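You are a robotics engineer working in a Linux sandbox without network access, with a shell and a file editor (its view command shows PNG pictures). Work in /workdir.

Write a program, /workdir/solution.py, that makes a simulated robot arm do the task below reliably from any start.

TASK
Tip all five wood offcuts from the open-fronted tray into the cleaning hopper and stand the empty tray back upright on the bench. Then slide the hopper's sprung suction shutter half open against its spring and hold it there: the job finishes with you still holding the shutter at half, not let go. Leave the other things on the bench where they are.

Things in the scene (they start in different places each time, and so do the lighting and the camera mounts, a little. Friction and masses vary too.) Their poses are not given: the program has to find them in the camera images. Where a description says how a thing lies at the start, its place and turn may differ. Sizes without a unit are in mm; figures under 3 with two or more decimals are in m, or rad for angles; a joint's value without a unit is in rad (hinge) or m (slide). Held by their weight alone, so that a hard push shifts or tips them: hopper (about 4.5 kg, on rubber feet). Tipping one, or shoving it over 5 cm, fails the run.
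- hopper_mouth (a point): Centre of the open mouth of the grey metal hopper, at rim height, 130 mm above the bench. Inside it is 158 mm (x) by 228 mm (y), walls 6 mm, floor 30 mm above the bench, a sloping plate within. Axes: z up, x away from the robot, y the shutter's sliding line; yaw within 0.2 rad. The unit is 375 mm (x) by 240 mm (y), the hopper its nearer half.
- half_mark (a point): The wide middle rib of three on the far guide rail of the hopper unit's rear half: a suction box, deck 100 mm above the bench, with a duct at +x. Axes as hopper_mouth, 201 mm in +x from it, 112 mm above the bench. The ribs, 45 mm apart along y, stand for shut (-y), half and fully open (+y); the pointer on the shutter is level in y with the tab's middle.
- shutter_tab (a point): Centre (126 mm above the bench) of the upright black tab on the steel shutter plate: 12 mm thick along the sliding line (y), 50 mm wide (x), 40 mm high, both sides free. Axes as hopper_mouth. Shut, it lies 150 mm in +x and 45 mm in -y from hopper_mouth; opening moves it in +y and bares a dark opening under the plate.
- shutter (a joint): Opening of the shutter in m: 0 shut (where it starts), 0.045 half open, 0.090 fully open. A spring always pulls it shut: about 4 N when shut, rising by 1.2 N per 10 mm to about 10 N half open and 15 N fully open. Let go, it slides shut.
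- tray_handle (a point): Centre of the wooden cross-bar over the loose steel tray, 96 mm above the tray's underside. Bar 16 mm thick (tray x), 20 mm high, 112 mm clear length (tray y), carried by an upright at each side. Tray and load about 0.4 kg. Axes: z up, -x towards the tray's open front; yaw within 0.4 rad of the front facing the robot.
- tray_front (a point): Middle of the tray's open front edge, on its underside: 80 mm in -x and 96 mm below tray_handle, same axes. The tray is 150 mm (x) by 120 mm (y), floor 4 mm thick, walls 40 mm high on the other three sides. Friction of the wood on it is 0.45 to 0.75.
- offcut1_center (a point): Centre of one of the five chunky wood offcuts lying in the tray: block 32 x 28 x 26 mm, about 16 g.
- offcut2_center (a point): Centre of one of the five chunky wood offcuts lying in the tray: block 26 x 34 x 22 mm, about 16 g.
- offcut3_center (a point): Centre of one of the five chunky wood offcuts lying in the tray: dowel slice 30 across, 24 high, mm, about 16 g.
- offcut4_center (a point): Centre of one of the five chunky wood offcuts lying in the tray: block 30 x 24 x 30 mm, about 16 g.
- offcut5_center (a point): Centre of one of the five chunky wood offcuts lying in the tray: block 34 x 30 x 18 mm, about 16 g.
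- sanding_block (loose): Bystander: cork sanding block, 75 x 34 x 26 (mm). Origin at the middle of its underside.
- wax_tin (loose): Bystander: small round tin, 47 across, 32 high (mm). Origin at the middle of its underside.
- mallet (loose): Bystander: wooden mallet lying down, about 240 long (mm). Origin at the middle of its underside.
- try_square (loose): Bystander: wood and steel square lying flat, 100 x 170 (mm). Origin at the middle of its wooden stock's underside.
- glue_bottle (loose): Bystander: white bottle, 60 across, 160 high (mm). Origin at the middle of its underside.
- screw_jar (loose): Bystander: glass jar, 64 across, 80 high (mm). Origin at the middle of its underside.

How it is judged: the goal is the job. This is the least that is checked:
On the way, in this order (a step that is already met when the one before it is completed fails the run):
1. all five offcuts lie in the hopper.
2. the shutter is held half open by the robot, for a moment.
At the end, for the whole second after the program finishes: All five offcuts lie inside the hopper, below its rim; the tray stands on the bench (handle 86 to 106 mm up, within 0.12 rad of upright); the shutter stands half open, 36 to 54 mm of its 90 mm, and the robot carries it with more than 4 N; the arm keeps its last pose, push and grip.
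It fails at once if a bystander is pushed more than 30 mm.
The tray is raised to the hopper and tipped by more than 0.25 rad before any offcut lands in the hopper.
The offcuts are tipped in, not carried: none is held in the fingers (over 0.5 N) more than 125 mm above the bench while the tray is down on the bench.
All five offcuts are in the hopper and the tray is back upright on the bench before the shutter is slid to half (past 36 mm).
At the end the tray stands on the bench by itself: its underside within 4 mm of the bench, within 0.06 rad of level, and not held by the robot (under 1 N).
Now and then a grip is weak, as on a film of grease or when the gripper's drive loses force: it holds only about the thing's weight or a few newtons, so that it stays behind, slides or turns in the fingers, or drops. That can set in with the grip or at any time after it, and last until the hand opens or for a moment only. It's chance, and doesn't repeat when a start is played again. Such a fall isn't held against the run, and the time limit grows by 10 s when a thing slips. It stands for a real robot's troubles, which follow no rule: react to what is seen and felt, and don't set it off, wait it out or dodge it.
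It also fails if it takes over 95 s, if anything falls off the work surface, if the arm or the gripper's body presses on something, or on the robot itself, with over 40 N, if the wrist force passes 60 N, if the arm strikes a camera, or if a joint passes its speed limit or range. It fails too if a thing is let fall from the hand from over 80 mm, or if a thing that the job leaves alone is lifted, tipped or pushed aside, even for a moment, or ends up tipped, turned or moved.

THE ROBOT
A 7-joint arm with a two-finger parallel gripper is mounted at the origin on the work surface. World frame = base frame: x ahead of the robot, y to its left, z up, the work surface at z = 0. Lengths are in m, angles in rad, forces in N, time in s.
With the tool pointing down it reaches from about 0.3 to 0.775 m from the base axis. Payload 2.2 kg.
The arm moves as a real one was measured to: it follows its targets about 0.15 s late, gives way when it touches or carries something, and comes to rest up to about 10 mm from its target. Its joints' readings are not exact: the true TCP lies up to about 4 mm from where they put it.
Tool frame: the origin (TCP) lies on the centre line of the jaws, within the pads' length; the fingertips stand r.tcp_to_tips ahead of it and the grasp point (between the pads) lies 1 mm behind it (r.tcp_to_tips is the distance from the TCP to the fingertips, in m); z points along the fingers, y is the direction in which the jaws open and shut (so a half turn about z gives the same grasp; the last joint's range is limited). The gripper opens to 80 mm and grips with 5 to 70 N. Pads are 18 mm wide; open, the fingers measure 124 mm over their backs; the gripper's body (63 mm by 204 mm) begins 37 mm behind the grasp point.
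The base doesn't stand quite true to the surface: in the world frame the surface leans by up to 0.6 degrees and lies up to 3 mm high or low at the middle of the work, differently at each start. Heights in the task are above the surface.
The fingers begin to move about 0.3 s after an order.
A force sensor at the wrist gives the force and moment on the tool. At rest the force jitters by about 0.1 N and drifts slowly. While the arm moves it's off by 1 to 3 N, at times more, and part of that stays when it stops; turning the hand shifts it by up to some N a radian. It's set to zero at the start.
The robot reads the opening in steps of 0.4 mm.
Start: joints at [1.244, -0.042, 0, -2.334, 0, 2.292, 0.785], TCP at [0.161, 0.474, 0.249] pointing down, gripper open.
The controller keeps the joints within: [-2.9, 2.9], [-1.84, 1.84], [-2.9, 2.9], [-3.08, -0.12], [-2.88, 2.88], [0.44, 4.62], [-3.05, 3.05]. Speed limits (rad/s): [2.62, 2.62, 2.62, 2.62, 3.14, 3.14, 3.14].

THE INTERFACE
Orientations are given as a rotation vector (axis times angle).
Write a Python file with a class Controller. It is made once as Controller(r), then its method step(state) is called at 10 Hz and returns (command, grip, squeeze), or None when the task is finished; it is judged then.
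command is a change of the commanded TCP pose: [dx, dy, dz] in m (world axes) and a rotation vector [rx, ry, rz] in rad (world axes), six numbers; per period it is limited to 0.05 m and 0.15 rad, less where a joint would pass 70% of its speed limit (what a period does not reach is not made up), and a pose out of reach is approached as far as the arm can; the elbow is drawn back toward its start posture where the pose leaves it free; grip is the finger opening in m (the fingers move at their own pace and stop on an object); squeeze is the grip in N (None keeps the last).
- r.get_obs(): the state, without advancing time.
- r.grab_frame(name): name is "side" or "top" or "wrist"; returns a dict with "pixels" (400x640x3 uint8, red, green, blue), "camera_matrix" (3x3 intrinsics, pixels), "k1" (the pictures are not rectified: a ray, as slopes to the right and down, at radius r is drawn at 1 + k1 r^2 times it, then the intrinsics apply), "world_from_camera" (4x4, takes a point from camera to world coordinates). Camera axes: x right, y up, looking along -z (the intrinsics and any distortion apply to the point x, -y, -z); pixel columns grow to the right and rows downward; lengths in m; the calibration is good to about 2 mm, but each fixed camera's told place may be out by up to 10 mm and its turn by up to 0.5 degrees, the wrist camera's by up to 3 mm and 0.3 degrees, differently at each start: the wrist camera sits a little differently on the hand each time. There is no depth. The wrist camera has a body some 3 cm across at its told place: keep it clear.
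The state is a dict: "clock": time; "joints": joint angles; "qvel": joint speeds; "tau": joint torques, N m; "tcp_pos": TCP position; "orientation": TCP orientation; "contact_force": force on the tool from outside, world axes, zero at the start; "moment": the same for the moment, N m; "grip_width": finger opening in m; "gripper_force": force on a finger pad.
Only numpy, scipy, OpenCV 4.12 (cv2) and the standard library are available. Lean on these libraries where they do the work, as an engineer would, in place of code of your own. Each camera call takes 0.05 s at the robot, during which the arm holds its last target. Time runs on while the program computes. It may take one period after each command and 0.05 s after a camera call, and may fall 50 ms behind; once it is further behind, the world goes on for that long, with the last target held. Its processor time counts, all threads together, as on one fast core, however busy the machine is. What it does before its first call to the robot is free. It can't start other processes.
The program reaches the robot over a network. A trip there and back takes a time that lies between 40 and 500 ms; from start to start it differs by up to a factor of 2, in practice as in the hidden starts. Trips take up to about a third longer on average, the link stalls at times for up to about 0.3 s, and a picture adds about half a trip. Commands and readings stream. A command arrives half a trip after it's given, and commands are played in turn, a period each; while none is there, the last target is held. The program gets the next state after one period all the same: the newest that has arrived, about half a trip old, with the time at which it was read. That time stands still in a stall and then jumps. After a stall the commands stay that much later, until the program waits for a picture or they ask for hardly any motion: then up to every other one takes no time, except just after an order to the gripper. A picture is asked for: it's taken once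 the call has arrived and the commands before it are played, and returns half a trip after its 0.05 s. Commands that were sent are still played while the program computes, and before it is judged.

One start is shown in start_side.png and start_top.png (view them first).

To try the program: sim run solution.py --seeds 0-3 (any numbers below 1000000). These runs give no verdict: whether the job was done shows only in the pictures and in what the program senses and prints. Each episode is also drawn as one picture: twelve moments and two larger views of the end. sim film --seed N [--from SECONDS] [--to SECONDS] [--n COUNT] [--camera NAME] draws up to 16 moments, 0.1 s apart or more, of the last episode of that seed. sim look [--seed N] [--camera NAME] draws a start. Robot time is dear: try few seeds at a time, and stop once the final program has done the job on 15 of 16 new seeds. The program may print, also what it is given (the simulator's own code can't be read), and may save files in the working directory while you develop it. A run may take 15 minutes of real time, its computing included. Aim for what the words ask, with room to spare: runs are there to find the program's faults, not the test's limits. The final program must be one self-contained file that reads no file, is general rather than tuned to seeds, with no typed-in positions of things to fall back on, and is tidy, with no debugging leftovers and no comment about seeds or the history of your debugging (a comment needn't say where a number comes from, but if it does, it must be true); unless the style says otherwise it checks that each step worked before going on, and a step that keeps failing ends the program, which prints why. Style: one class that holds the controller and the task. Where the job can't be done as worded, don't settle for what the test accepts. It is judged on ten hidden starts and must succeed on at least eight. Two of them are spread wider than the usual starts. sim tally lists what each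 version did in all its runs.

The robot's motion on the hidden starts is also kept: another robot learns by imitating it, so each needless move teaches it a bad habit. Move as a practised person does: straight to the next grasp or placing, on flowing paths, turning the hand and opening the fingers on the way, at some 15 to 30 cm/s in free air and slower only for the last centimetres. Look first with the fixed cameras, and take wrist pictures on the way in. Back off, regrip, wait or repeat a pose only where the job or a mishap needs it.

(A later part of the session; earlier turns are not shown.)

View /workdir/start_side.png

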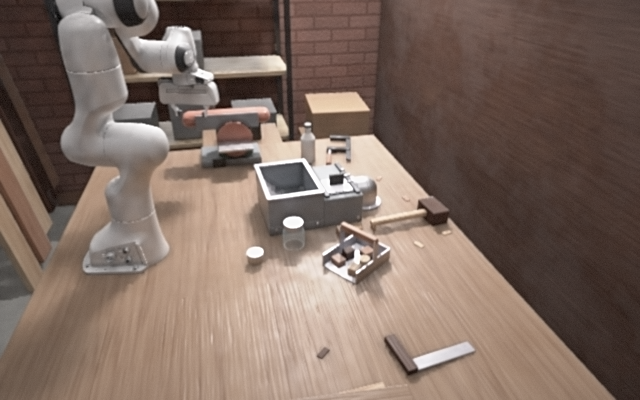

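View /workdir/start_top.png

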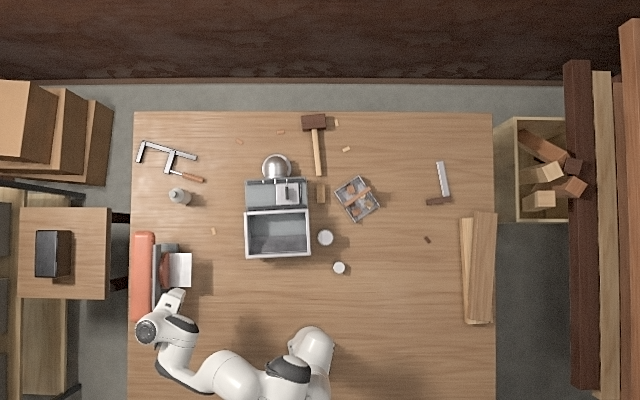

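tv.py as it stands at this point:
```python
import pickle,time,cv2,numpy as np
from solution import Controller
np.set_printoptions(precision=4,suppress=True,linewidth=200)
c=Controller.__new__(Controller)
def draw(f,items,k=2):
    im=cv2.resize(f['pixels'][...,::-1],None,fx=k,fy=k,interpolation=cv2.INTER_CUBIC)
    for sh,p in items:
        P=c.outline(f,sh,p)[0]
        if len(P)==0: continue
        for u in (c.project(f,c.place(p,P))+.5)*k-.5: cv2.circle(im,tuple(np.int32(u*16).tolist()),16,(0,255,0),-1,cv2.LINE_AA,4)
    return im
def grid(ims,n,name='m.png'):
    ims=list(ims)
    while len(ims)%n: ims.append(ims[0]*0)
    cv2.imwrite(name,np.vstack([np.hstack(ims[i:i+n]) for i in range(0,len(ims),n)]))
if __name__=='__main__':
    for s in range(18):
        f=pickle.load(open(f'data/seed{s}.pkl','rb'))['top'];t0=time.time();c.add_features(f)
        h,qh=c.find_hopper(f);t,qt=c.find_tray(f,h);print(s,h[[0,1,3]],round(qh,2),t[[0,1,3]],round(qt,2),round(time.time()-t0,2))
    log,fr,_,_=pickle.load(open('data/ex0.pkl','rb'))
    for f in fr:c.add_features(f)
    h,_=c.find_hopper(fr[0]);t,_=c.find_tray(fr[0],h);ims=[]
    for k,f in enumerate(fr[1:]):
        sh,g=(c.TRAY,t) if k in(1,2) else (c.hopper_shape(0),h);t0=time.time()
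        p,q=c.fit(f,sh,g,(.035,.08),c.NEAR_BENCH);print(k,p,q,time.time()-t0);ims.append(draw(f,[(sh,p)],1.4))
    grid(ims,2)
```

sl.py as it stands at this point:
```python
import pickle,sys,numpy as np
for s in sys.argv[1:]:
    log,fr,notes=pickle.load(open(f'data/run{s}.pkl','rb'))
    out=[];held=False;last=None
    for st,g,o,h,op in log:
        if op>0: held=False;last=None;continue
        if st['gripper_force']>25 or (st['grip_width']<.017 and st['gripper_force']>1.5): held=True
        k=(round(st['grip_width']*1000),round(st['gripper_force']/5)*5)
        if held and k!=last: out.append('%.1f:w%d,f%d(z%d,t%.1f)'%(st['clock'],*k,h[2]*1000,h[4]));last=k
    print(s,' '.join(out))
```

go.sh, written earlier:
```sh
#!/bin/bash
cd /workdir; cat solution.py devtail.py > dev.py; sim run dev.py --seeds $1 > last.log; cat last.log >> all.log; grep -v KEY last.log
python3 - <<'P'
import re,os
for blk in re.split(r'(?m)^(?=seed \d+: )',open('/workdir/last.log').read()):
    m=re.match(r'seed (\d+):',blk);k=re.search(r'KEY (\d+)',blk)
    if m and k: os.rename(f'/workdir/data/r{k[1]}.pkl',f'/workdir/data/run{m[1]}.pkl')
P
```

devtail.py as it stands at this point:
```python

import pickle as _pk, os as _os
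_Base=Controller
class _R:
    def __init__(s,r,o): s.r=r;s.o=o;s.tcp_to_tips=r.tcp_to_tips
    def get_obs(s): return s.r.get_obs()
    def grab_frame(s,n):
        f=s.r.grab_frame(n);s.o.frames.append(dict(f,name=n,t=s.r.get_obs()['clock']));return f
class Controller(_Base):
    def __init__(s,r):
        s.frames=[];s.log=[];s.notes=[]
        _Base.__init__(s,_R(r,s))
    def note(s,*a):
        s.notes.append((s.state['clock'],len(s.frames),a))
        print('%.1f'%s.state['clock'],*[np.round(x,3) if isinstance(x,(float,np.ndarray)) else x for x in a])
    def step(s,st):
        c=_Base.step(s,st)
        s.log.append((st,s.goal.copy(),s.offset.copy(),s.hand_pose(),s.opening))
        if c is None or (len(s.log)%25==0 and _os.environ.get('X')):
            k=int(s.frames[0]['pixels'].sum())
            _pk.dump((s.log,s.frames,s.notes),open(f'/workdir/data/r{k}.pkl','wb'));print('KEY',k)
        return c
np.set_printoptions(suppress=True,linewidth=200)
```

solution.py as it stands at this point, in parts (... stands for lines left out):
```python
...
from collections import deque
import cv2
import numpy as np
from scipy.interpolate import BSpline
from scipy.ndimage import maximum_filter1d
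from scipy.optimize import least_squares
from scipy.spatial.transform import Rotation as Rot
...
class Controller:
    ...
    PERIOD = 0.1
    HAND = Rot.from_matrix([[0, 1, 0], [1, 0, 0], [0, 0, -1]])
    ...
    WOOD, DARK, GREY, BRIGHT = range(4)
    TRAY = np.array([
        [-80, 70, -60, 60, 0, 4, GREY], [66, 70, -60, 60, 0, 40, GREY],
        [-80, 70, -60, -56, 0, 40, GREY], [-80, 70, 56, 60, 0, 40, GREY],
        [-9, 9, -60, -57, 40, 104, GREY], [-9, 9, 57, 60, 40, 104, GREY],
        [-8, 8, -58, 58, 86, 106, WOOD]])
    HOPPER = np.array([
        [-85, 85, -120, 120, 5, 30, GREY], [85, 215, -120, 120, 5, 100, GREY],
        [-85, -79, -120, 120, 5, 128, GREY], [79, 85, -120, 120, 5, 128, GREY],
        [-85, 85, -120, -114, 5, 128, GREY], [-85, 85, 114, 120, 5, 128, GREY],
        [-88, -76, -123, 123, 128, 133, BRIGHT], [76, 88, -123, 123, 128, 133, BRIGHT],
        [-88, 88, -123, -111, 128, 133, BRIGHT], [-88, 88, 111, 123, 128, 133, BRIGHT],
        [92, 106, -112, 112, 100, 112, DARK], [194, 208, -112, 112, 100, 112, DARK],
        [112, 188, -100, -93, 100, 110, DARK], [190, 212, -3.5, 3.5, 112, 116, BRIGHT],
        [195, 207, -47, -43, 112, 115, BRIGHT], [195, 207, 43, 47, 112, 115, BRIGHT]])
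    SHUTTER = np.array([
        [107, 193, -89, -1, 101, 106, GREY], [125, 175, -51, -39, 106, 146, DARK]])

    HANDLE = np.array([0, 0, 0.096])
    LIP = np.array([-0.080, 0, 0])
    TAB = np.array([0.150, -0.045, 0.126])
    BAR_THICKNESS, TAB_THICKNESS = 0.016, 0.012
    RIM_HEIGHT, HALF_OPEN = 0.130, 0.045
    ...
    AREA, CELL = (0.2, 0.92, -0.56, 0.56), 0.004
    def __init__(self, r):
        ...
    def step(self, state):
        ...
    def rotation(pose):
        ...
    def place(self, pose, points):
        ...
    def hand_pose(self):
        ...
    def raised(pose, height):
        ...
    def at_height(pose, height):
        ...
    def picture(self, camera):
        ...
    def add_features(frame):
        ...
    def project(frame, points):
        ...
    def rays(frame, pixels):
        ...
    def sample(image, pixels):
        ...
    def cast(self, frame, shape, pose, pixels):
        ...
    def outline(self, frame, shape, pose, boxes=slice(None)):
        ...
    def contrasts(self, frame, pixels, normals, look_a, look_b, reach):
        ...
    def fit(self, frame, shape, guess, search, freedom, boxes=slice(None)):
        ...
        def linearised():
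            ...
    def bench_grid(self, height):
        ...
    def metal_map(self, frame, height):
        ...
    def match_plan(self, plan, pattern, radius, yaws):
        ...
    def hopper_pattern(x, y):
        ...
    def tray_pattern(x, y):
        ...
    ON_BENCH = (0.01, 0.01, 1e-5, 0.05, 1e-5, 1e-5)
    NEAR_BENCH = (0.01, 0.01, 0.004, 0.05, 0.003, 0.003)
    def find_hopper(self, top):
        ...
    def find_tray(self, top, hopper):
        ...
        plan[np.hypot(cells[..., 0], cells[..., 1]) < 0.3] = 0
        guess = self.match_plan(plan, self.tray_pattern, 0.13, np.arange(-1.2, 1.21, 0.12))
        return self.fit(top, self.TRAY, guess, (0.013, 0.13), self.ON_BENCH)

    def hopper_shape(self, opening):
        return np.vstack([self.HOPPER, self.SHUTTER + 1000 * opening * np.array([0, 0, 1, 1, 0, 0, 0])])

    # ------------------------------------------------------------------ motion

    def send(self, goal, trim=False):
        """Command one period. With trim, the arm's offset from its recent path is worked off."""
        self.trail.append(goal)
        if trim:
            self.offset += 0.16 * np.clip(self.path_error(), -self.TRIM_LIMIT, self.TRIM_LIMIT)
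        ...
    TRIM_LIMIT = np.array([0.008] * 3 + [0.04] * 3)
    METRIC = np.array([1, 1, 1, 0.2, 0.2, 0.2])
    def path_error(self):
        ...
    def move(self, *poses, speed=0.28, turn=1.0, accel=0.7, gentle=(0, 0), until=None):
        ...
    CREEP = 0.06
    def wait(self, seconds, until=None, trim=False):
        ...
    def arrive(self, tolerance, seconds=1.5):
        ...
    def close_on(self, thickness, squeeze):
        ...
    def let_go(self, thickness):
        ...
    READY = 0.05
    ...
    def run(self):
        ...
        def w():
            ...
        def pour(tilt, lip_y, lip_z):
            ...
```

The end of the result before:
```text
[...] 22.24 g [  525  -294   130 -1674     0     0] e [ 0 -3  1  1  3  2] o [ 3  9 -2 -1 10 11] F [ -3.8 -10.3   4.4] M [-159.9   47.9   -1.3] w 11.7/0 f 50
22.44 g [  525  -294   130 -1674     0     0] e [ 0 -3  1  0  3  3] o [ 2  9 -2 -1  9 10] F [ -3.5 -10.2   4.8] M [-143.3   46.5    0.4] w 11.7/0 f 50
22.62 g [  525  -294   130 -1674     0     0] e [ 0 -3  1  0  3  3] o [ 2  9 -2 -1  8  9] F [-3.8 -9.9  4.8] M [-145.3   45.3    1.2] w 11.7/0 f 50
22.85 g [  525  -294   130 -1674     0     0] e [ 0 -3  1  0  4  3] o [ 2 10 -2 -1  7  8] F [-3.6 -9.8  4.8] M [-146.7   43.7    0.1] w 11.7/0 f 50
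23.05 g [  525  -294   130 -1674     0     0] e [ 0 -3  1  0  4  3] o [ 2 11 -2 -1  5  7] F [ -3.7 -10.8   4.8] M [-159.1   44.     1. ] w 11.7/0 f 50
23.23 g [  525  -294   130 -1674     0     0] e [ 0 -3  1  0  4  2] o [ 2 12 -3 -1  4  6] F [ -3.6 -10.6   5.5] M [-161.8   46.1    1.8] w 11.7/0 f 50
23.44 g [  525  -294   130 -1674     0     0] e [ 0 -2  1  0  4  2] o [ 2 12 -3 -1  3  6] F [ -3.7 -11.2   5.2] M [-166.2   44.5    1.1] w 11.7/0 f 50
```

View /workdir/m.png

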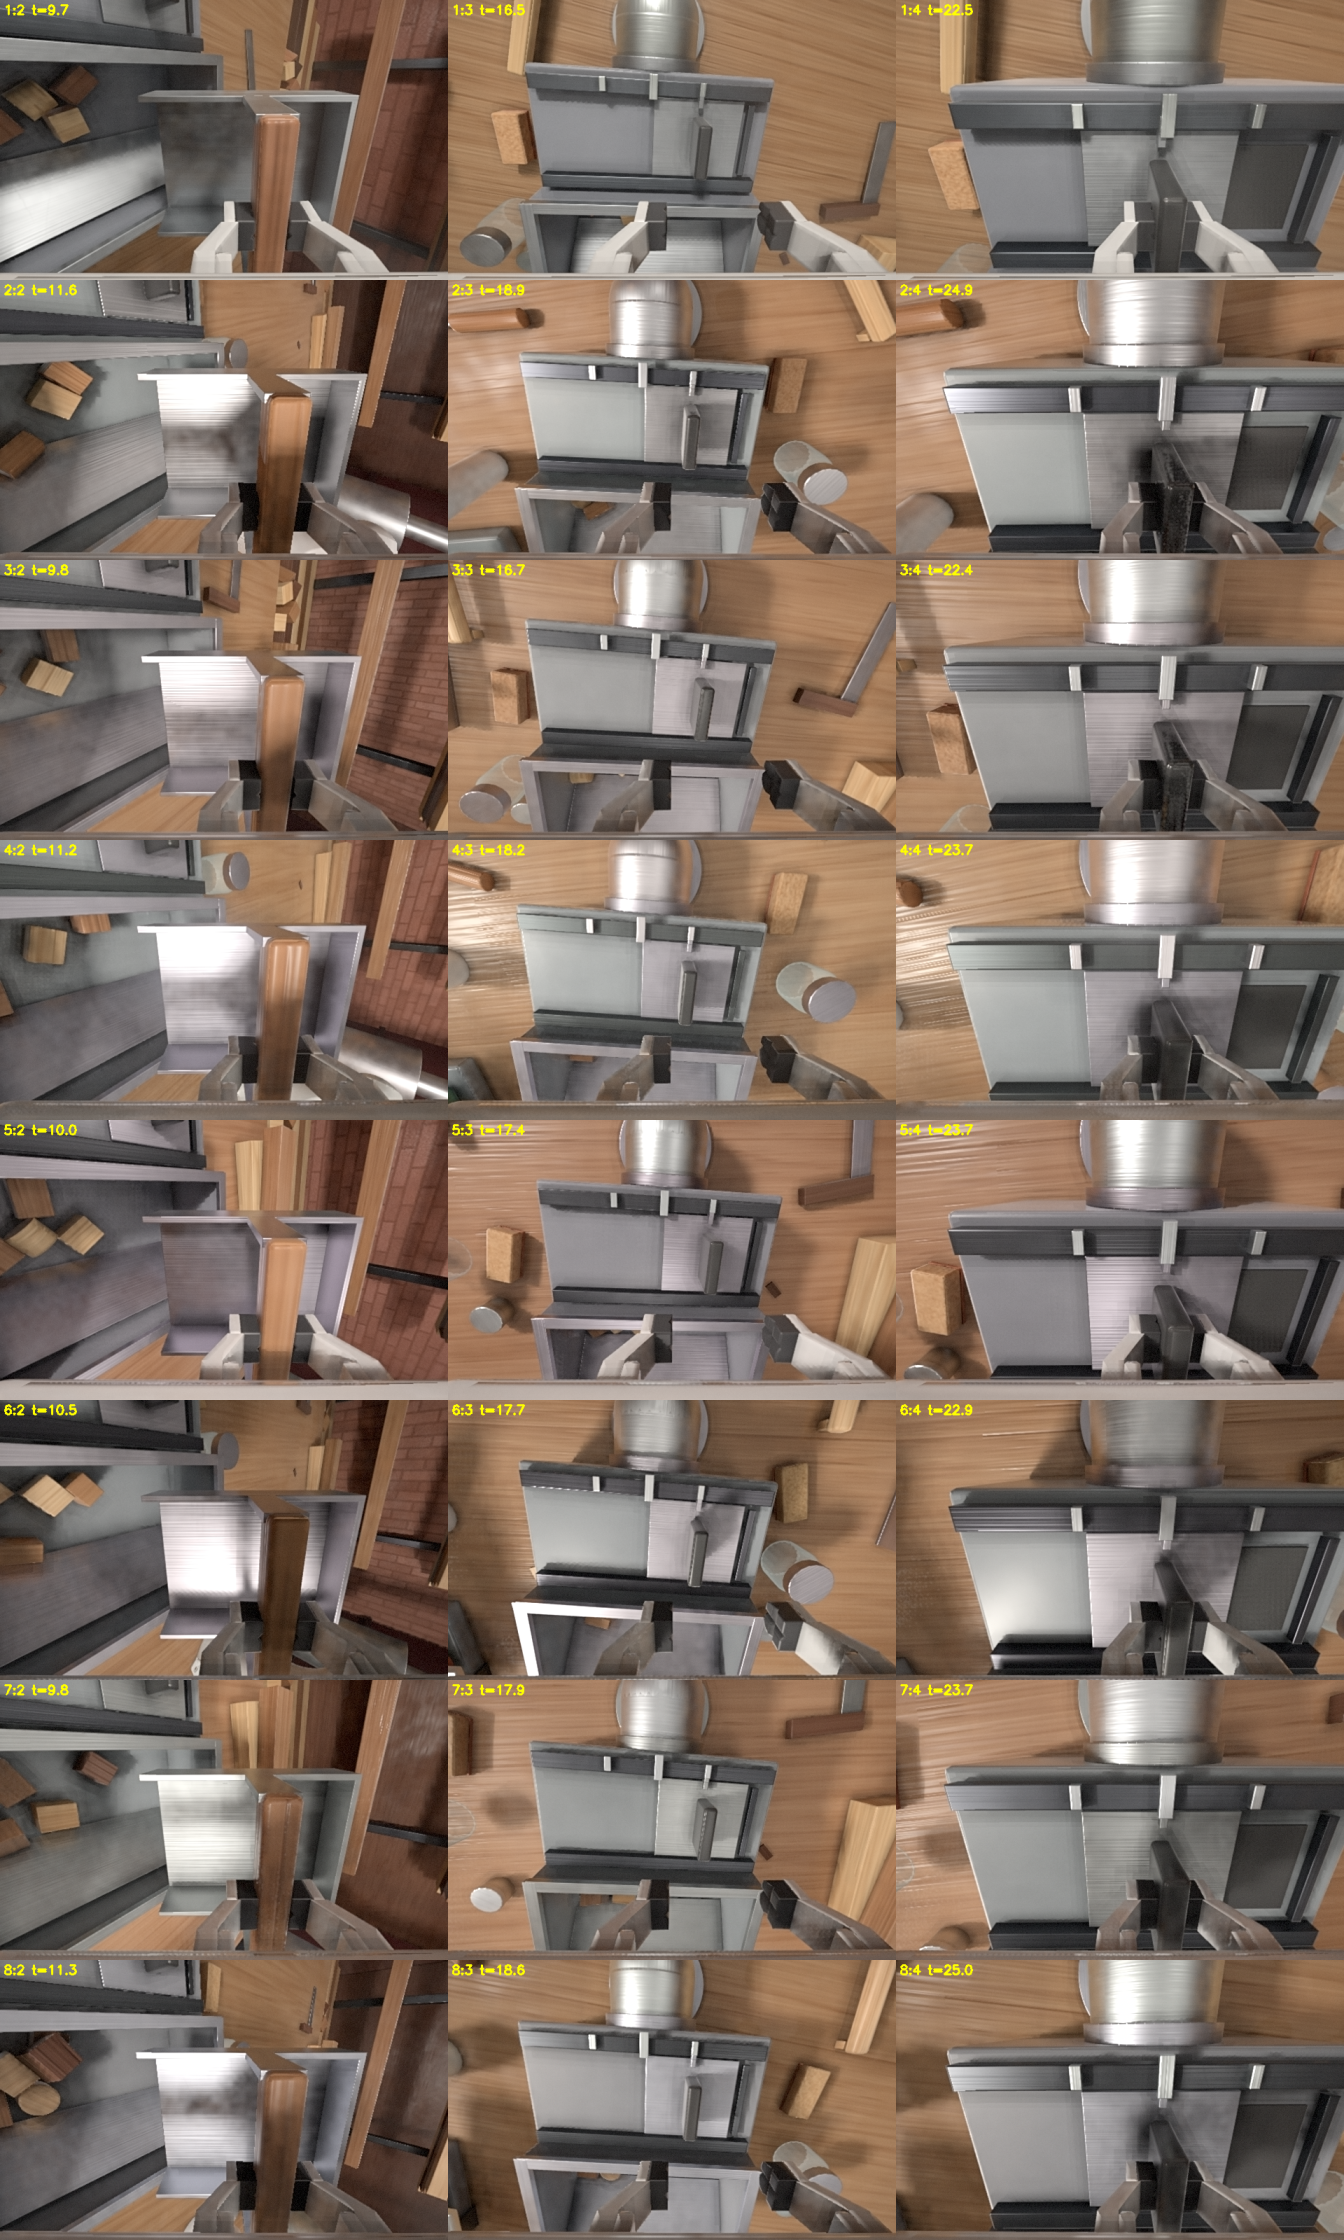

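```bash
cd /workdir; cat > tune.py <<'E'
from tv import *
from solution import Controller as C
data=[]
for s in range(9):
    log,fr,notes=pickle.load(open(f'data/run{s}.pkl','rb'))
    h=[n[2][1] for n in notes if n[2][0]=='hopper'][0]
    for k,op in ((3,0),(4,.045)):
        c.add_features(fr[k]);data.append([fr[k],op,h])
for d in data:
    d[2],q=c.fit(d[0],c.hopper_shape(d[1]),d[2],(.004,.01),c.NEAR_BENCH);print(d[1],d[2],round(q,2))
grid([draw(d[0],[(c.hopper_shape(d[1]),d[2])],1.4) for d in (data[2],data[3],data[8],data[9],data[12],data[13])],2)
E
OMP_NUM_THREADS=1 python3 tune.py
```

View /workdir/m.png

```text
0 [ 0.3842  0.2645  0.0076 -0.1896 -0.0063  0.0121] 0.64
0.045 [ 0.3835  0.2645  0.0079 -0.1902 -0.0069  0.0104] 0.42
0 [ 0.4941 -0.1846  0.003   0.1866 -0.0048  0.0005] 0.54
0.045 [ 0.4975 -0.1848 -0.0005  0.1871  0.0274 -0.0018] 0.4
0 [ 0.4571  0.2625  0.0027 -0.1622  0.0006  0.0042] 0.67
0.045 [ 0.4575  0.2619  0.0031 -0.1611  0.0068  0.0002] 0.47
0 [ 0.4808 -0.223  -0.      0.0363  0.0054  0.0032] 0.68
0.045 [ 0.4793 -0.2228  0.0013  0.0367 -0.0059  0.0013] 0.55
0 [ 0.4014  0.2251  0.0027 -0.1618 -0.0076  0.001 ] 0.63
0.045 [ 0.4003  0.2252  0.0042 -0.1605 -0.0176 -0.0002] 0.4
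0 [ 0.3786 -0.2725 -0.0021 -0.0833 -0.004   0.0083] 0.61
0.045 [ 0.3787 -0.2724 -0.004  -0.0859  0.0093  0.0069] 0.47
0 [ 0.4052  0.2175  0.009  -0.0464 -0.0147  0.0058] 0.61
0.045 [ 0.4009  0.218   0.0124 -0.0498 -0.0404  0.0075] 0.42
0 [ 0.3761 -0.2783  0.0014 -0.1036 -0.0011  0.0048] 0.62
0.045 [ 0.3755 -0.2766  0.001  -0.1087 -0.0028  0.004 ] 0.44
0 [ 0.4206  0.2204  0.0022  0.1139 -0.0016 -0.0011] 0.58
0.045 [ 0.4203  0.2198  0.0026  0.1167 -0.0007 -0.0003] 0.51
```

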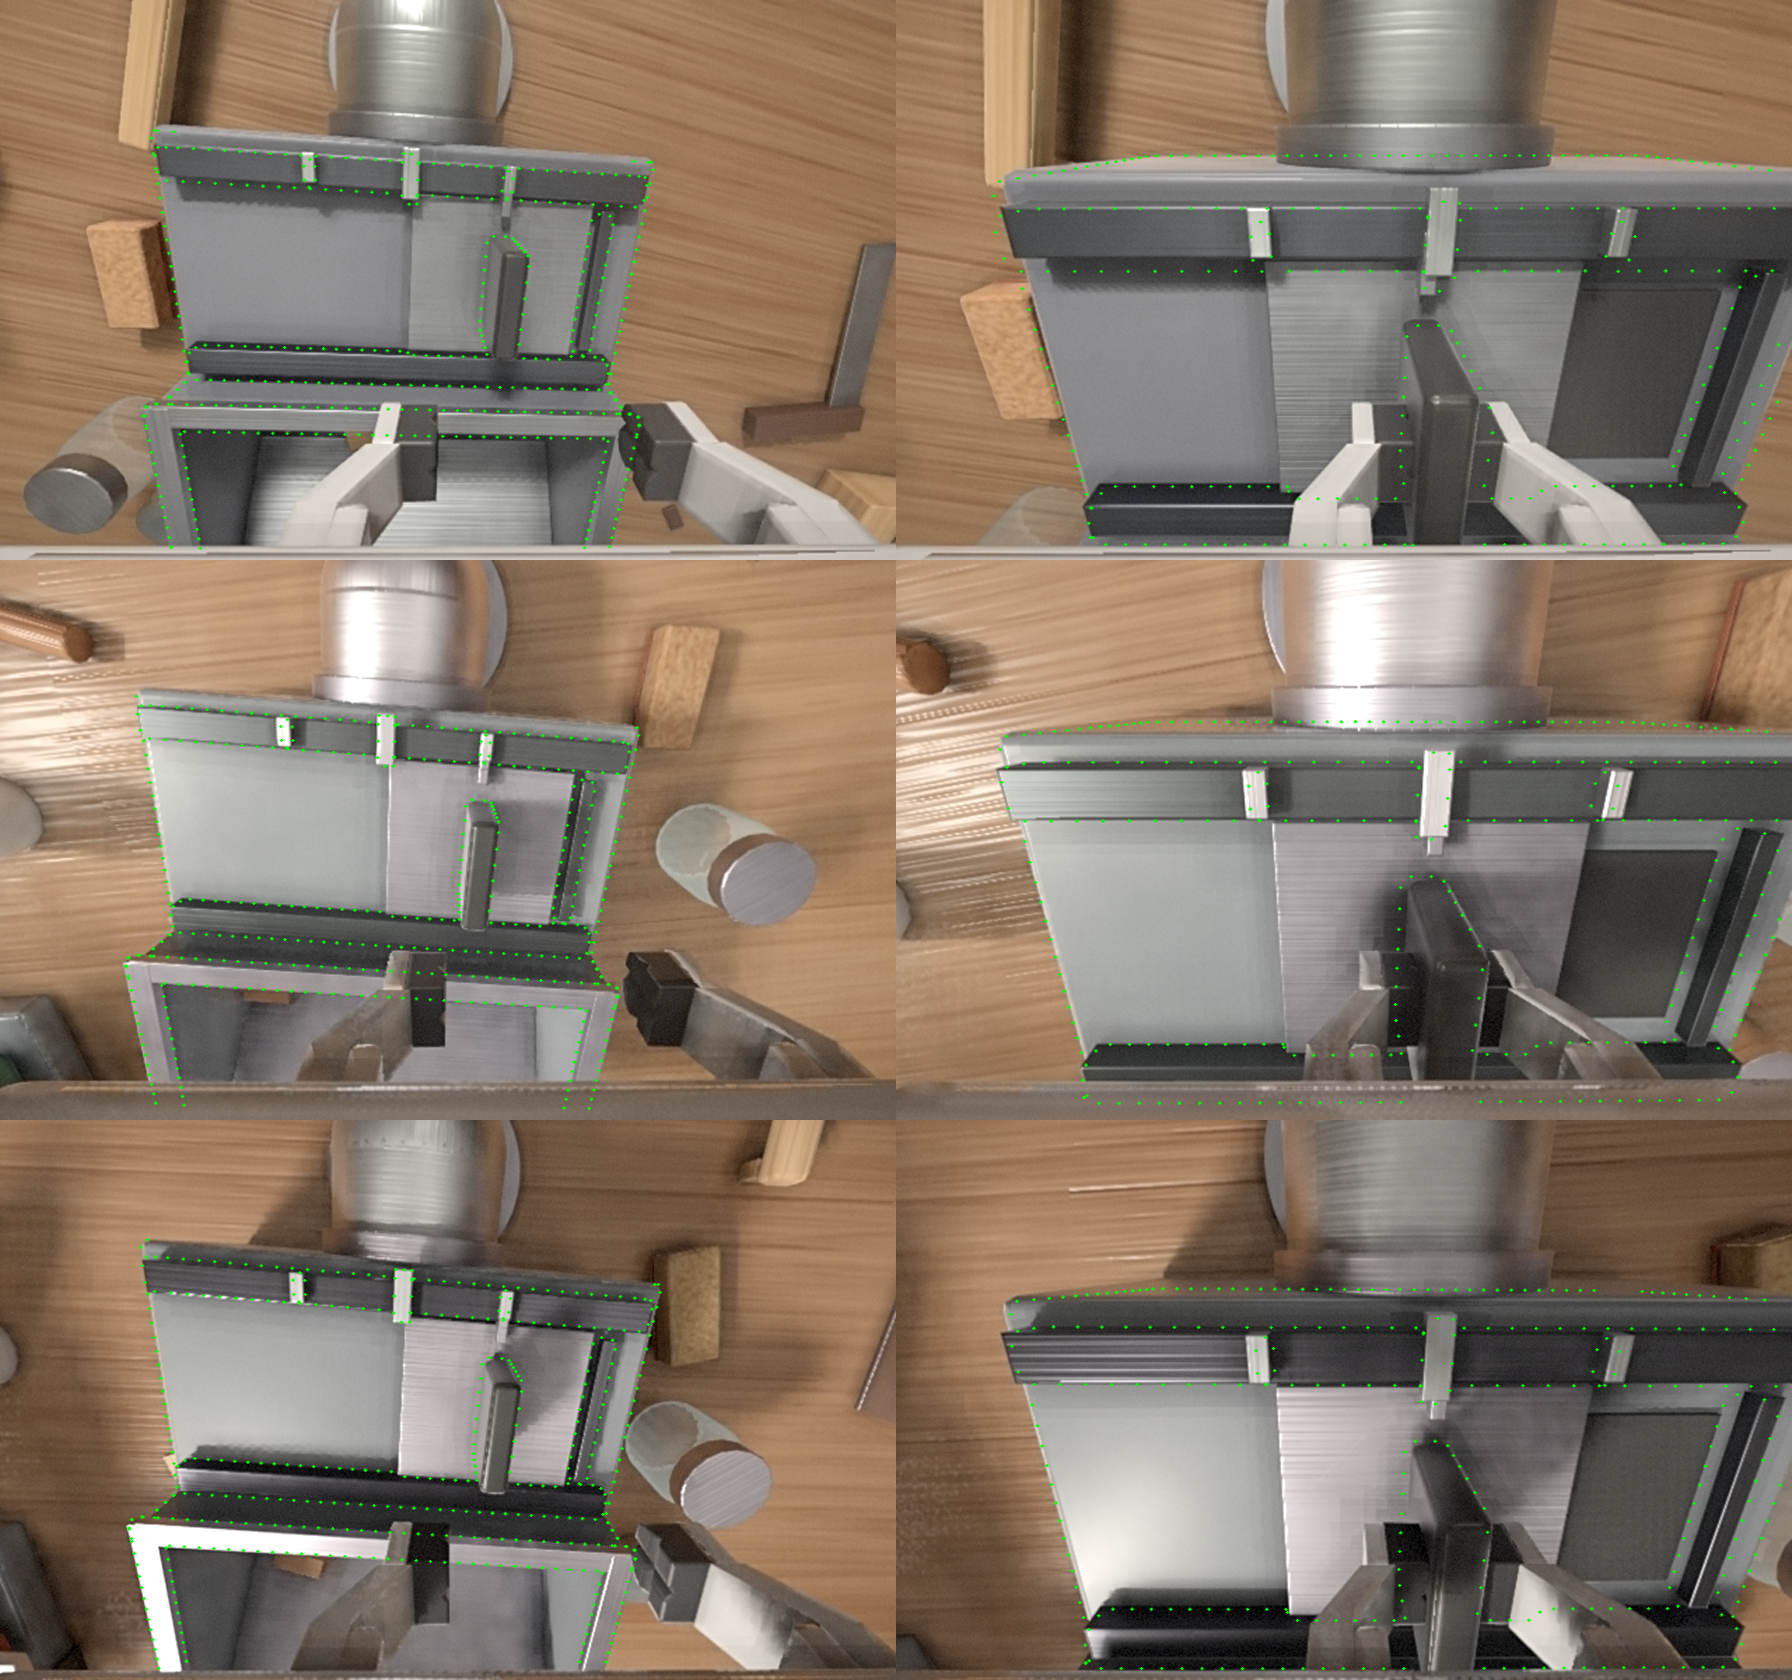

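```bash
cd /workdir; python3 - <<'E'
s=open('solution.py').read()
s=s.replace("[112, 188, -100, -93, 100, 110, DARK]","[112, 188, -102, -95, 100, 109, DARK]")
s=s[:s.index("    # ------------------------------------------------------------------ motion")]
s+='''    def shutter_opening(self, frame, expected):
        """The opening, read from where the plate ends over the dark hole; None if that isn't seen."""
        openings = expected + np.arange(-0.012, 0.0121, 0.0005)
        x, y = np.meshgrid(np.linspace(0.165, 0.180, 8), openings - 0.089)
        strip = self.place(self.hopper, np.c_[x.ravel(), y.ravel(), np.full(x.size, 0.106)])
        light = self.sample(frame["light"], self.project(frame, strip).reshape(*x.shape, 2)).mean(1)
        rise = light[4:] - light[:-4]
        return openings[2 + rise.argmax()] if rise.max() > 0.1 else None

    def wood_in_tray(self, frame, tray):
        """The area of the tray's floor, in m2, that is covered by wood."""
        x, y = np.mgrid[-0.076:0.064:0.002, -0.052:0.053:0.002]
        floor = self.place(tray, np.c_[x.ravel(), y.ravel(), np.full(x.size, 0.004)])
        pixels = self.project(frame, floor)
        wide_bar = self.TRAY[-1:] + [-4, 4, -6, 6, -4, 6, 0]
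        clear = np.isinf(self.cast(frame, wide_bar, tray, pixels)[0]).reshape(x.shape)
        wood = clear & (self.sample(frame["warmth"], pixels.reshape(*x.shape, 2)) > 0.11)
        return cv2.morphologyEx(np.uint8(wood), cv2.MORPH_OPEN, np.ones((4, 4))).sum() * 0.002 ** 2

    # ------------------------------------------------------------------ motion

    def send(self, goal, trim=False):
        """Command one period. With trim, the arm's offset from its recent path is worked off."""
        self.trail.append(goal)
        if trim:
            self.offset += 0.14 * np.clip(self.path_error(), -self.TRIM_LIMIT, self.TRIM_LIMIT)
        target = goal + self.offset
        turn = (self.rotation(target) * self.rotation(self.target).inv()).as_rotvec()
        command = np.r_[target[:3] - self.target[:3], turn]
        self.goal, self.target = goal, target
        yield command, self.opening, self.squeeze
        if np.linalg.norm(self.state["contact_force"]) > self.FORCE_LIMIT and self.guarded:
            raise self.Mishap("the hand ran into something")
        if self.holding:
            self.watch_grip()

    def watch_grip(self):
        width, force = self.state["grip_width"], self.state["gripper_force"]
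        self.weak_periods = self.weak_periods + 1 if force < 0.7 * self.squeeze else 0
        if abs(width - self.holding) > 0.004:
            raise self.Mishap("the grip slipped")
        if self.weak_periods > 8:
            raise self.Mishap("the grip stays weak")

    FORCE_LIMIT = 25
    TRIM_LIMIT = np.array([0.008] * 3 + [0.04] * 3)
    METRIC = np.array([1, 1, 1, 0.2, 0.2, 0.2])
    TURN_RATES = np.array([1.1, 0.65, 0.65])
    CREEP, ACCELERATION, READY = 0.06, 0.7, 0.05

    class Mishap(Exception):
        pass

    def path_error(self):
        """From the hand to the nearest point of the path lately commanded, so that lag doesn't count."""
        trail = np.array(self.trail)
        gaps = np.linspace(trail[:-1], trail[1:], 12).reshape(-1, 6) - self.hand_pose()
        return gaps[np.linalg.norm(gaps * self.METRIC, axis=1).argmin()]

    def move(self, *poses, speed=0.28, land=0.0, loaded=False):
        """Flow along the spline that the poses shape; the last `land` metres slowly and exactly.

        The trim fades on the way, unless the arm stays loaded as it was.
        """
        points = np.array([self.goal, *poses])
        degree = min(2, len(points) - 1)
        knots = np.r_[[0] * degree, np.linspace(0, 1, len(points) - degree + 1), [1] * degree]
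        path = BSpline(knots, points, degree)(np.linspace(0, 1, 300))
        steps = np.diff(path, axis=0)
        lengths = 1e-9 + np.maximum(np.linalg.norm(steps[:, :3], axis=1),
                                    np.linalg.norm(steps[:, 3:] / self.TURN_RATES, axis=1) * speed)
        done = np.cumsum(lengths) - lengths / 2
        left = lengths.sum() - done
        braking = np.minimum(left, self.CREEP ** 2 / (2 * self.ACCELERATION) + np.maximum(left - land, 0))
        pace = np.minimum(speed, np.sqrt(2 * self.ACCELERATION * np.minimum(done, braking)))
        times = np.r_[0, np.cumsum(lengths / pace)]
        for now in np.linspace(0, times[-1], int(np.ceil(times[-1] / self.PERIOD)) + 1)[1:]:
            pose = np.array([np.interp(now, times, column) for column in path.T])
            landing = np.interp(now, times[1:], left) < 2 * land
            if not landing and not loaded:
                self.offset *= 0.9
            yield from self.send(pose, trim=landing)

    def wait(self, seconds, until=lambda: False, trim=False):
        """Stay until the condition holds, at most so long; returns whether it did."""
        for _ in range(round(seconds / self.PERIOD)):
            if until():
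                return True
            yield from self.send(self.goal, trim)
        return until()

    def arrive(self, tolerance, seconds=2.0):
        return (yield from self.wait(
            seconds, lambda: np.linalg.norm((self.goal - self.hand_pose())[:3]) < tolerance, trim=True))

    def grasp(self, pose, thickness, squeeze):
        """Come down along the fingers onto a pose and shut them on something of that thickness."""
        yield from self.move(self.backed(pose, 0.05), pose, land=0.015)
        if not (yield from self.arrive(0.009)):
            raise self.Mishap("the hand did not reach its grasp")
        self.opening, self.squeeze = 0.0, squeeze
        yield from self.wait(0.3, trim=True)
        self.free_force = self.state["contact_force"].copy()
        yield from self.wait(2.0, lambda: self.state["gripper_force"] > 0.7 * squeeze)
        self.holding, self.weak_periods = thickness, 0
        if self.state["gripper_force"] < 0.7 * squeeze:
            raise self.Mishap("the grip is weak")
        self.watch_grip()

    def backed(self, pose, distance):
        return np.r_[self.place(pose, [0, 0, distance]), pose[3:]]

    # -------------------------------------------------------------------- task

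    def pouring_pose(self, tilt, lip_height):
        """The hand's pose with the tray's lip over the hopper, pouring along the mouth's long side."""
        pose = np.r_[self.place(self.hopper, [0, -0.025, lip_height]), self.hopper[3] - np.pi / 2, tilt, 0]
        pose[:3] = self.place(pose, self.HANDLE - self.LIP)
        return pose

    def run(self):
        self.goal = self.target = self.hand_pose()
        self.offset = np.zeros(6)
        self.trail = deque([self.goal], maxlen=9)
        self.opening, self.squeeze, self.holding, self.guarded = self.READY, 60.0, None, True
        try:
            yield from self.job()
        except self.Mishap as m:
            self.note("MISHAP", str(m))
            self.holding = None
            self.guarded = False
            yield from self.wait(1.0)
            for n in ("wrist", "top", "side"): self.picture(n)
            self.opening = 0.08
            yield from self.move(self.at_height(self.goal, 0.36) * [1,1,1,1,0.5,1])
            yield from self.wait(0.5)
            for n in ("wrist", "top", "side"): self.picture(n)

    def job(self):
        top = self.picture("top")
        self.hopper, q1 = self.find_hopper(top)
        tray, q2 = self.find_tray(top, self.hopper)
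        self.note("top", self.hopper, q1, tray, q2)
        view = self.at_height(tray, 0.2)
        yield from self.move(self.at_height(self.goal + 0.7 * (view - self.goal), 0.27), view)
        frame = self.picture("wrist")
        seen, q = self.fit(frame, self.TRAY, tray, (0.035, 0.1), self.NEAR_BENCH)
        self.note("tray", seen, q, self.wood_in_tray(frame, seen)*1e6)
        self.hopper[:3] += (seen - tray)[:3]
        handle = np.r_[self.place(seen, self.HANDLE) - [0, 0, 0.003], seen[3], 0, 0]
        yield from self.grasp(handle, self.BAR_THICKNESS, 60)
        rest = self.hand_pose()
        self.note("lift", rest - handle)
        over = self.pouring_pose(0, 0.18)
        up = self.at_height(handle, over[2])
        between = self.raised(up + 0.4 * (over - up), 0.01)
        yield from self.move(self.raised(handle, 0.05), up, between, over, self.pouring_pose(0.4, 0.16),
                             self.pouring_pose(0.65, 0.15), self.pouring_pose(0.9, 0.15))
        yield from self.wait(0.6)
        frame = self.picture("wrist")
        held = self.backed(self.hand_pose(), -self.HANDLE[2])
        self.note("back", self.wood_in_tray(frame, held)*1e6)
        down = self.at_height(handle, rest[2] - 0.003)
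        yield from self.move(self.pouring_pose(0.5, 0.165), over, between, up, self.raised(handle, 0.05), down, land=0.015)
        yield from self.wait(2.0, lambda: self.hand_pose()[2] < rest[2] + 0.001 or self.state["contact_force"][2] > self.free_force[2] + 1, trim=True)
        self.note("release", self.hand_pose()-rest, self.state["contact_force"]-self.free_force)
        self.holding, self.opening = None, self.READY
        yield from self.wait(0.4)
        frame = self.picture("wrist")
        t2, q = self.fit(frame, self.TRAY, seen, (0.012, 0.05), (0.01, 0.01, 0.01, 0.05, 0.05, 0.05))
        self.note("stood", t2 - seen, q, self.wood_in_tray(frame, t2)*1e6)
        yield from self.wait(1.5, lambda: self.state["grip_width"] > self.BAR_THICKNESS + 0.004)
        tab = np.r_[self.place(self.hopper, self.TAB), self.hopper[3] - np.pi / 2, 0, 0]
        view = self.at_height(tab, 0.21)
        up = self.at_height(handle, 0.22)
        yield from self.move(up, self.raised(up + 0.7 * (view - up), 0.01), view)
        old = self.hopper
        self.hopper, q = self.fit(self.picture("wrist"), self.hopper_shape(0), self.hopper, (0.018, 0.05), self.NEAR_BENCH)
        self.note("hopper", self.hopper, q, self.hopper - old)
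        tab = np.r_[self.place(self.hopper, self.TAB + [0, 0, 0.003]), self.hopper[3] - np.pi / 2, 0, 0]
        yield from self.grasp(tab, self.TAB_THICKNESS, 50)
        self.note("slide", self.hand_pose() - tab)
        along = np.r_[self.rotation(self.hopper).apply([0, 1, 0]), 0, 0, 0]
        yield from self.move(tab + (self.HALF_OPEN + 0.013) * along, speed=0.08, loaded=True)
        yield from self.wait(0.5)
        felt = (self.hand_pose() - tab) @ along
        self.note("end", felt, self.shutter_opening(self.picture("wrist"), felt), (self.state["contact_force"]-self.free_force) @ along[:3])
        yield from self.wait(0.5)
        self.note("end", (self.hand_pose() - tab) @ along)
'''
open('solution.py','w').write(s)
E
sed -i 's/np.round(x,3) if/np.round(x,4) if/' devtail.py
./go.sh 9-20 | grep -v -e drawn -e printed; python3 sl.py $(seq 9 20)
```

```text
seed 9: ran (23.91 s, 0.07 s of it while the program computed)
  peaks (forces smoothed over 0.04 s; joint_speed as a share of its limit): {'wrist_N': 12.11, 'joint_speed': 0.44}
    0.0 top [ 0.4597 -0.3147  0.      0.1068  0.     -0.    ] 0.9144 [ 0.5283  0.2847  0.      0.0343 -0.      0.    ] 0.9355
    2.1 tray [ 0.5197  0.2773  0.0014  0.0622 -0.0004 -0.0004] 0.7907 4408.0
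    4.2 lift [-0.0003  0.0009  0.0013 -0.0026 -0.001   0.0098]
    9.4 back 0.0
    14.6 release [-0.0024 -0.0023 -0.      0.0102 -0.0089 -0.004 ] [-0.9823 -0.8891  2.687 ]
    15.0 stood [ 0.0019 -0.0041  0.0011  0.0209 -0.0073 -0.0386] 0.5359 0.0
    18.3 hopper [ 0.4548 -0.3236  0.0036  0.1141 -0.0061 -0.0007] 0.5796 [ 0.0036 -0.0015  0.0022  0.0073 -0.0061 -0.0007]
    20.4 slide [ 0.0007  0.001   0.0022 -0.002  -0.009   0.004 ]
    21.8 end 0.0395 0.0365 -9.234
    22.5 end 0.0395
seed 10: ran (23.5 s, 0.14 s of it while the program computed)
  peaks (forces smoothed over 0.04 s; joint_speed as a share of its limit): {'wrist_N': 11.74, 'joint_speed': 0.48}
    0.0 top [ 0.4488  0.1806  0.     -0.1446 -0.      0.    ] 0.9391 [ 0.5156 -0.1812  0.      0.261   0.     -0.    ] 0.8443
    3.3 tray [ 0.5225 -0.1937  0.0011  0.2635  0.0001  0.0002] 0.6786 4056.0
    5.4 lift [ 0.0022  0.0015  0.0023 -0.0071  0.0114  0.0137]
    9.9 back 0.0
    15.0 release [-0.003  -0.0005  0.0021  0.0163 -0.0068 -0.0084] [-0.6444  0.3903  1.0955]
    15.4 stood [-0.002   0.002   0.0023  0.007  -0.0149 -0.0016] 0.7143 0.0
    18.1 hopper [ 0.4544  0.1731  0.0038 -0.1321 -0.0101  0.0056] 0.4987 [-0.0013  0.0049  0.0026  0.0125 -0.0101  0.0056]
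    20.1 slide [-0.0005 -0.0008  0.0023 -0.0008  0.0017 -0.0012]
    21.5 end 0.0456 0.0461 -9.7227
    22.1 end 0.0456
seed 11: ran (24.02 s, 0.14 s of it while the program computed)
  peaks (forces smoothed over 0.04 s; joint_speed as a share of its limit): {'wrist_N': 10.57, 'joint_speed': 0.48}
    0.0 top [ 0.4     0.238   0.     -0.1897 -0.      0.    ] 0.9396 [ 0.4355 -0.314   0.     -0.4386 -0.     -0.    ] 0.9091
    3.6 tray [ 0.4505 -0.3169  0.0007 -0.4438  0.0013 -0.0001] 0.875 4112.0
    5.9 lift [ 0.0029 -0.0012 -0.0006  0.0049  0.004   0.0173]
    10.3 back 0.0
    15.0 release [-0.0025  0.001   0.0005 -0.0034  0.0017 -0.0085] [-0.3168 -0.359  -0.6488]
    15.4 stood [ 0.0047 -0.0011  0.0001 -0.0011  0.0047 -0.0035] 0.8224 0.0
    18.2 hopper [ 0.4147  0.2365 -0.0033 -0.189   0.0015  0.    ] 0.5747 [-0.0003  0.0014 -0.004   0.0007  0.0015  0.    ]
    20.5 slide [ 0.0002 -0.0001  0.0025  0.0008  0.0038  0.0037]
    21.9 end 0.0466 0.0436 -9.513
    22.6 end 0.0466
seed 12: ran (22.44 s, 0.09 s of it while the program computed)
  peaks (forces smoothed over 0.04 s; joint_speed as a share of its limit): {'wrist_N': 14.77, 'joint_speed': 0.3}
    0.0 top [ 0.4124 -0.1411  0.     -0.1293  0.      0.    ] 0.958 [ 0.5763  0.3162  0.     -0.3867  0.     -0.    ] 0.777
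    2.2 tray [ 0.5739  0.3038  0.0053 -0.352   0.0001 -0.0004] 0.8235 3520.0
    4.5 lift [-0.0001  0.0016  0.0019 -0.0033 -0.0087  0.0133]
    9.2 back 0.0
    14.0 release [-0.0027 -0.0018  0.0012 -0.0046 -0.0001 -0.0119] [-0.899  -0.3065  1.6457]
    14.4 stood [-0.0019 -0.0041 -0.0002  0.0026 -0.0053 -0.0741] 0.5584 0.0
    17.2 hopper [ 0.4153 -0.1536  0.0052 -0.1227  0.0009 -0.0003] 0.5162 [ 0.0053 -0.0001 -0.      0.0066  0.0009 -0.0003]
    19.0 slide [-0.0002 -0.0004  0.0029 -0.004  -0.0073  0.004 ]
    20.4 end 0.0437 0.0422 -9.3059
    21.1 end 0.0437
seed 13: ran (24.67 s, 0.16 s of it while the program computed)
  peaks (forces smoothed over 0.04 s; joint_speed as a share of its limit): {'wrist_N': 13.77, 'joint_speed': 0.31}
    0.0 top [ 0.3804 -0.231   0.     -0.097   0.     -0.    ] 0.9509 [0.4663 0.3877 0.     0.1466 0.     0.    ] 0.8043
    1.8 tray [ 0.4552  0.3727  0.0052  0.1702 -0.0001 -0.0004] 0.8272 4148.0
    4.0 lift [ 0.0001  0.001   0.0012 -0.001  -0.0011  0.0058]
    9.3 back 0.0
    14.8 release [-0.0025 -0.0025  0.0007  0.0134 -0.0114 -0.0006] [-0.9545 -0.0688 -0.0793]
    15.2 stood [ 0.004  -0.0019  0.0017  0.0259 -0.0043 -0.0455] 0.5556 0.0
    18.8 hopper [ 0.3706 -0.2447  0.0037 -0.0918 -0.0048 -0.    ] 0.6266 [ 0.0014  0.0013 -0.0015  0.0052 -0.0048 -0.    ]
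    20.9 slide [ 0.0003  0.0007  0.002  -0.0023 -0.0127  0.0077]
    22.3 end 0.0427 0.0402 -9.0672
    23.1 end 0.0427
seed 14: ran (22.57 s, 0.21 s of it while the program computed)
  peaks (forces smoothed over 0.04 s; joint_speed as a share of its limit): {'wrist_N': 12.01, 'joint_speed': 0.33}
    0.0 top [ 0.4068 -0.1652  0.      0.1502  0.     -0.    ] 0.9357 [ 0.6531  0.1539  0.      0.3275 -0.      0.    ] 0.8039
    2.7 tray [ 0.6548  0.1429  0.0023  0.3192 -0.0028 -0.0002] 0.7219 4120.0
    4.9 lift [-0.0007  0.0018  0.0027 -0.0035  0.0032  0.0169]
    9.4 back 0.0
    13.8 release [-0.0024 -0.0013  0.0005 -0.0027 -0.0068 -0.0071] [-0.4198 -0.7451  0.1347]
    14.2 stood [ 0.0016 -0.0034  0.0018  0.0086  0.0023 -0.057 ] 0.5325 0.0
    16.7 hopper [ 0.4068 -0.1745  0.0026  0.1478  0.0004 -0.0013] 0.489 [-0.0017  0.0017  0.0003 -0.0025  0.0004 -0.0013]
    18.9 slide [ 0.0007 -0.0001  0.0011 -0.0027 -0.0063  0.0084]
    20.3 end 0.0428 0.0403 -9.151
    21.2 end 0.0429
seed 15: ran (23.92 s, 0.06 s of it while the program computed)
  peaks (forces smoothed over 0.04 s; joint_speed as a share of its limit): {'wrist_N': 11.1, 'joint_speed': 0.47}
    0.0 top [ 0.408   0.258   0.     -0.1793 -0.      0.    ] 0.9389 [ 0.4707 -0.3271  0.     -0.3602 -0.     -0.    ] 0.8922
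    3.7 tray [ 0.4699 -0.3303 -0.0007 -0.3604 -0.0003 -0.0002] 0.7381 4236.0
    5.9 lift [ 0.0027 -0.      0.0004  0.004   0.0085  0.0195]
    10.4 back 0.0
    15.2 release [-0.0035  0.0006  0.0008  0.0005 -0.0078 -0.0154] [-0.9292  0.3588 -0.9758]
    15.7 stood [-0.      0.0003  0.0008  0.0025 -0.0033 -0.0558] 0.5921 0.0
    18.5 hopper [ 0.4158  0.2592  0.0029 -0.1841 -0.      0.0126] 0.5751 [ 0.0085  0.0045  0.0036 -0.0048 -0.      0.0126]
    20.5 slide [ 0.0005 -0.0022  0.0028 -0.0023  0.0045 -0.002 ]
    21.9 end 0.0466 0.0481 -10.1228
    22.5 end 0.0466
seed 16: ran (24.74 s, 0.23 s of it while the program computed)
  peaks (forces smoothed over 0.04 s; joint_speed as a share of its limit): {'wrist_N': 11.14, 'joint_speed': 0.41}
    0.0 top [ 0.3684 -0.367   0.     -0.0603  0.     -0.    ] 0.8814 [ 0.5343  0.2939  0.      0.7269 -0.      0.    ] 0.7542
    2.1 tray [ 0.5461  0.3015  0.0062  0.7494 -0.0017 -0.0002] 0.7041 4348.0
    4.3 lift [ 0.0004  0.0013  0.0035 -0.0041  0.0015  0.0098]
    9.8 back 0.0
    15.4 release [-0.0023 -0.0018  0.0002  0.0003 -0.0039 -0.0033] [-0.9982 -0.0736  0.2358]
    15.7 stood [ 0.0029 -0.002   0.0013  0.0145 -0.0051 -0.0831] 0.6058 0.0
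    19.4 hopper [ 0.3767 -0.3563  0.0076 -0.0575 -0.0047 -0.0005] 0.544 [-0.0035  0.0031  0.0015  0.0028 -0.0047 -0.0005]
    21.3 slide [ 0.0006 -0.0012  0.0006 -0.0036 -0.0061  0.0119]
    22.7 end 0.0414 0.0394 -9.9406
    23.4 end 0.0415
seed 17: ran (22.71 s, 0.17 s of it while the program computed)
  peaks (forces smoothed over 0.04 s; joint_speed as a share of its limit): {'wrist_N': 11.99, 'joint_speed': 0.48}
    0.0 top [ 0.4091  0.152   0.     -0.0548 -0.      0.    ] 0.8933 [ 0.4911 -0.2099  0.      0.1258 -0.     -0.    ] 0.8372
    3.3 tray [ 0.5073 -0.2187  0.0023  0.131  -0.0032  0.0002] 0.619 3708.0
    5.5 lift [ 0.0026  0.0001  0.0017 -0.0019  0.0094  0.0162]
    9.9 back 0.0
    14.3 release [-0.0041  0.0006  0.0008  0.0041 -0.0075 -0.0141] [-0.752  -0.2088 -0.099 ]
    14.7 stood [ 0.0002  0.0019  0.0025 -0.0024  0.0146 -0.0544] 0.6275 0.0
    17.3 hopper [ 0.4274  0.1428  0.0061 -0.0476 -0.002   0.006 ] 0.5696 [ 0.0022 -0.0004  0.0038  0.0072 -0.002   0.006 ]
    19.2 slide [-0.0006 -0.0011  0.0026 -0.0015  0.0014 -0.0028]
    20.6 end 0.0439 0.0429 -9.3723
    21.3 end 0.0439
seed 18: ran (23.95 s, 0.19 s of it while the program computed)
  peaks (forces smoothed over 0.04 s; joint_speed as a share of its limit): {'wrist_N': 13.46, 'joint_speed': 0.33}
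    0.0 top [ 0.4133 -0.275  -0.     -0.1709  0.     -0.    ] 0.9344 [ 0.5861  0.2745  0.      0.2196 -0.     -0.    ] 0.8654
    2.3 tray [ 0.5846  0.2647  0.0074  0.2427 -0.     -0.0004] 0.8323 4000.0
    4.6 lift [-0.0009  0.001   0.0022 -0.0027 -0.001   0.0111]
    9.7 back 0.0
    14.8 release [-0.002  -0.0018  0.0011 -0.0033 -0.007  -0.0051] [-1.9465 -1.2335  1.243 ]
    15.2 stood [ 0.003  -0.0042  0.0009  0.0148  0.0017 -0.0356] 0.5294 0.0
    18.4 hopper [ 0.4117 -0.2857  0.0055 -0.1648 -0.0002  0.0057] 0.5812 [ 0.     -0.001  -0.0019  0.006  -0.0002  0.0057]
    20.4 slide [ 0.0003  0.0002  0.0023 -0.0063 -0.0155  0.0089]
    21.8 end 0.0425 0.04 -8.8354
    22.6 end 0.0425
seed 19: ran (22.8 s, 0.07 s of it while the program computed)
  peaks (forces smoothed over 0.04 s; joint_speed as a share of its limit): {'wrist_N': 13.98, 'joint_speed': 0.31}
    0.0 top [ 0.495  -0.1167 -0.     -0.173  -0.      0.    ] 0.9501 [ 0.4253  0.3085 -0.      0.1195  0.      0.    ] 0.7357
    1.9 tray [ 0.4207  0.2926  0.0011  0.1531  0.0003 -0.0002] 0.8012 4120.0
    4.2 lift [ 0.      0.001   0.0018 -0.0008  0.0013  0.0102]
    8.8 back 0.0
    13.6 release [-0.0002 -0.0016  0.0006  0.0155 -0.0018 -0.0039] [-0.5579 -0.5309 -0.1886]
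    14.0 stood [ 0.0009 -0.0017  0.0021  0.0165  0.0029 -0.074 ] 0.5649 0.0
    17.0 hopper [ 0.4893 -0.1286  0.0016 -0.1753  0.0024  0.0122] 0.505 [-0.0011  0.004   0.0005 -0.0023  0.0024  0.0122]
    19.3 slide [-0.0003 -0.0012  0.0014 -0.0062 -0.0138  0.0041]
    20.7 end 0.0445 0.044 -9.4088
    21.4 end 0.0445
seed 20: ran (24.12 s, 0.22 s of it while the program computed)
  peaks (forces smoothed over 0.04 s; joint_speed as a share of its limit): {'wrist_N': 11.98, 'joint_speed': 0.36}
    0.0 top [ 0.3802 -0.2937  0.      0.0093  0.     -0.    ] 0.9345 [ 0.619   0.2586  0.      0.1977 -0.     -0.    ] 0.8571
    2.5 tray [ 0.6234  0.2656  0.0056  0.1964  0.0005 -0.0004] 0.7941 3712.0
    4.7 lift [ 0.0002  0.002   0.003  -0.008  -0.0034  0.0163]
    9.9 back 0.0
    15.1 release [-0.0037 -0.0026  0.004   0.0006 -0.0038 -0.0121] [-1.8909 -0.2682  1.1362]
    15.5 stood [ 0.0011 -0.0042 -0.0006  0.0055  0.0067 -0.081 ] 0.5449 0.0
    18.6 hopper [ 0.3834 -0.2841  0.0048  0.0126  0.0001 -0.0009] 0.5913 [-0.0011  0.0026 -0.0008  0.0033  0.0001 -0.0009]
    20.6 slide [ 0.0006 -0.0007  0.0011 -0.007  -0.0091  0.0118]
    22.0 end 0.0419 0.0399 -9.6521
    22.7 end 0.0419
12 run
9 4.2:w16,f60(z95,t-0.0) 4.3:w15,f60(z95,t-0.0) 20.4:w12,f50(z133,t-0.0)
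10 5.4:w15,f60(z96,t0.0) 5.7:w16,f25(z95,t0.0) 6.0:w15,f60(z100,t0.0) 20.1:w12,f50(z133,t0.0)
11 5.9:w15,f60(z93,t0.0) 20.5:w12,f50(z128,t0.0)
12 4.5:w15,f60(z100,t-0.0) 19.0:w12,f50(z137,t-0.0)
13 4.0:w15,f60(z99,t-0.0) 20.9:w12,f50(z133,t-0.0)
14 4.9:w15,f60(z98,t0.0) 18.9:w12,f50(z132,t-0.0)
15 5.9:w15,f60(z92,t0.0) 20.5:w12,f50(z134,t0.0)
16 4.3:w15,f60(z102,t0.0) 21.2:w12,f15(z136,t-0.0) 21.3:w12,f50(z136,t-0.0)
17 5.5:w15,f60(z97,t0.0) 19.1:w12,f10(z137,t0.0) 19.2:w12,f50(z137,t0.0)
18 4.6:w16,f60(z102,t-0.0) 4.7:w15,f60(z102,t-0.0) 20.3:w15,f0(z136,t-0.0) 20.4:w12,f50(z136,t-0.0)
19 4.2:w15,f60(z95,t0.0) 19.2:w15,f0(z131,t-0.0) 19.3:w12,f50(z131,t-0.0)
20 4.7:w15,f60(z101,t-0.0) 5.0:w15,f55(z101,t-0.0) 5.8:w15,f60(z261,t0.0) 20.5:w14,f0(z135,t-0.0) 20.6:w12,f50(z134,t-0.0)
```

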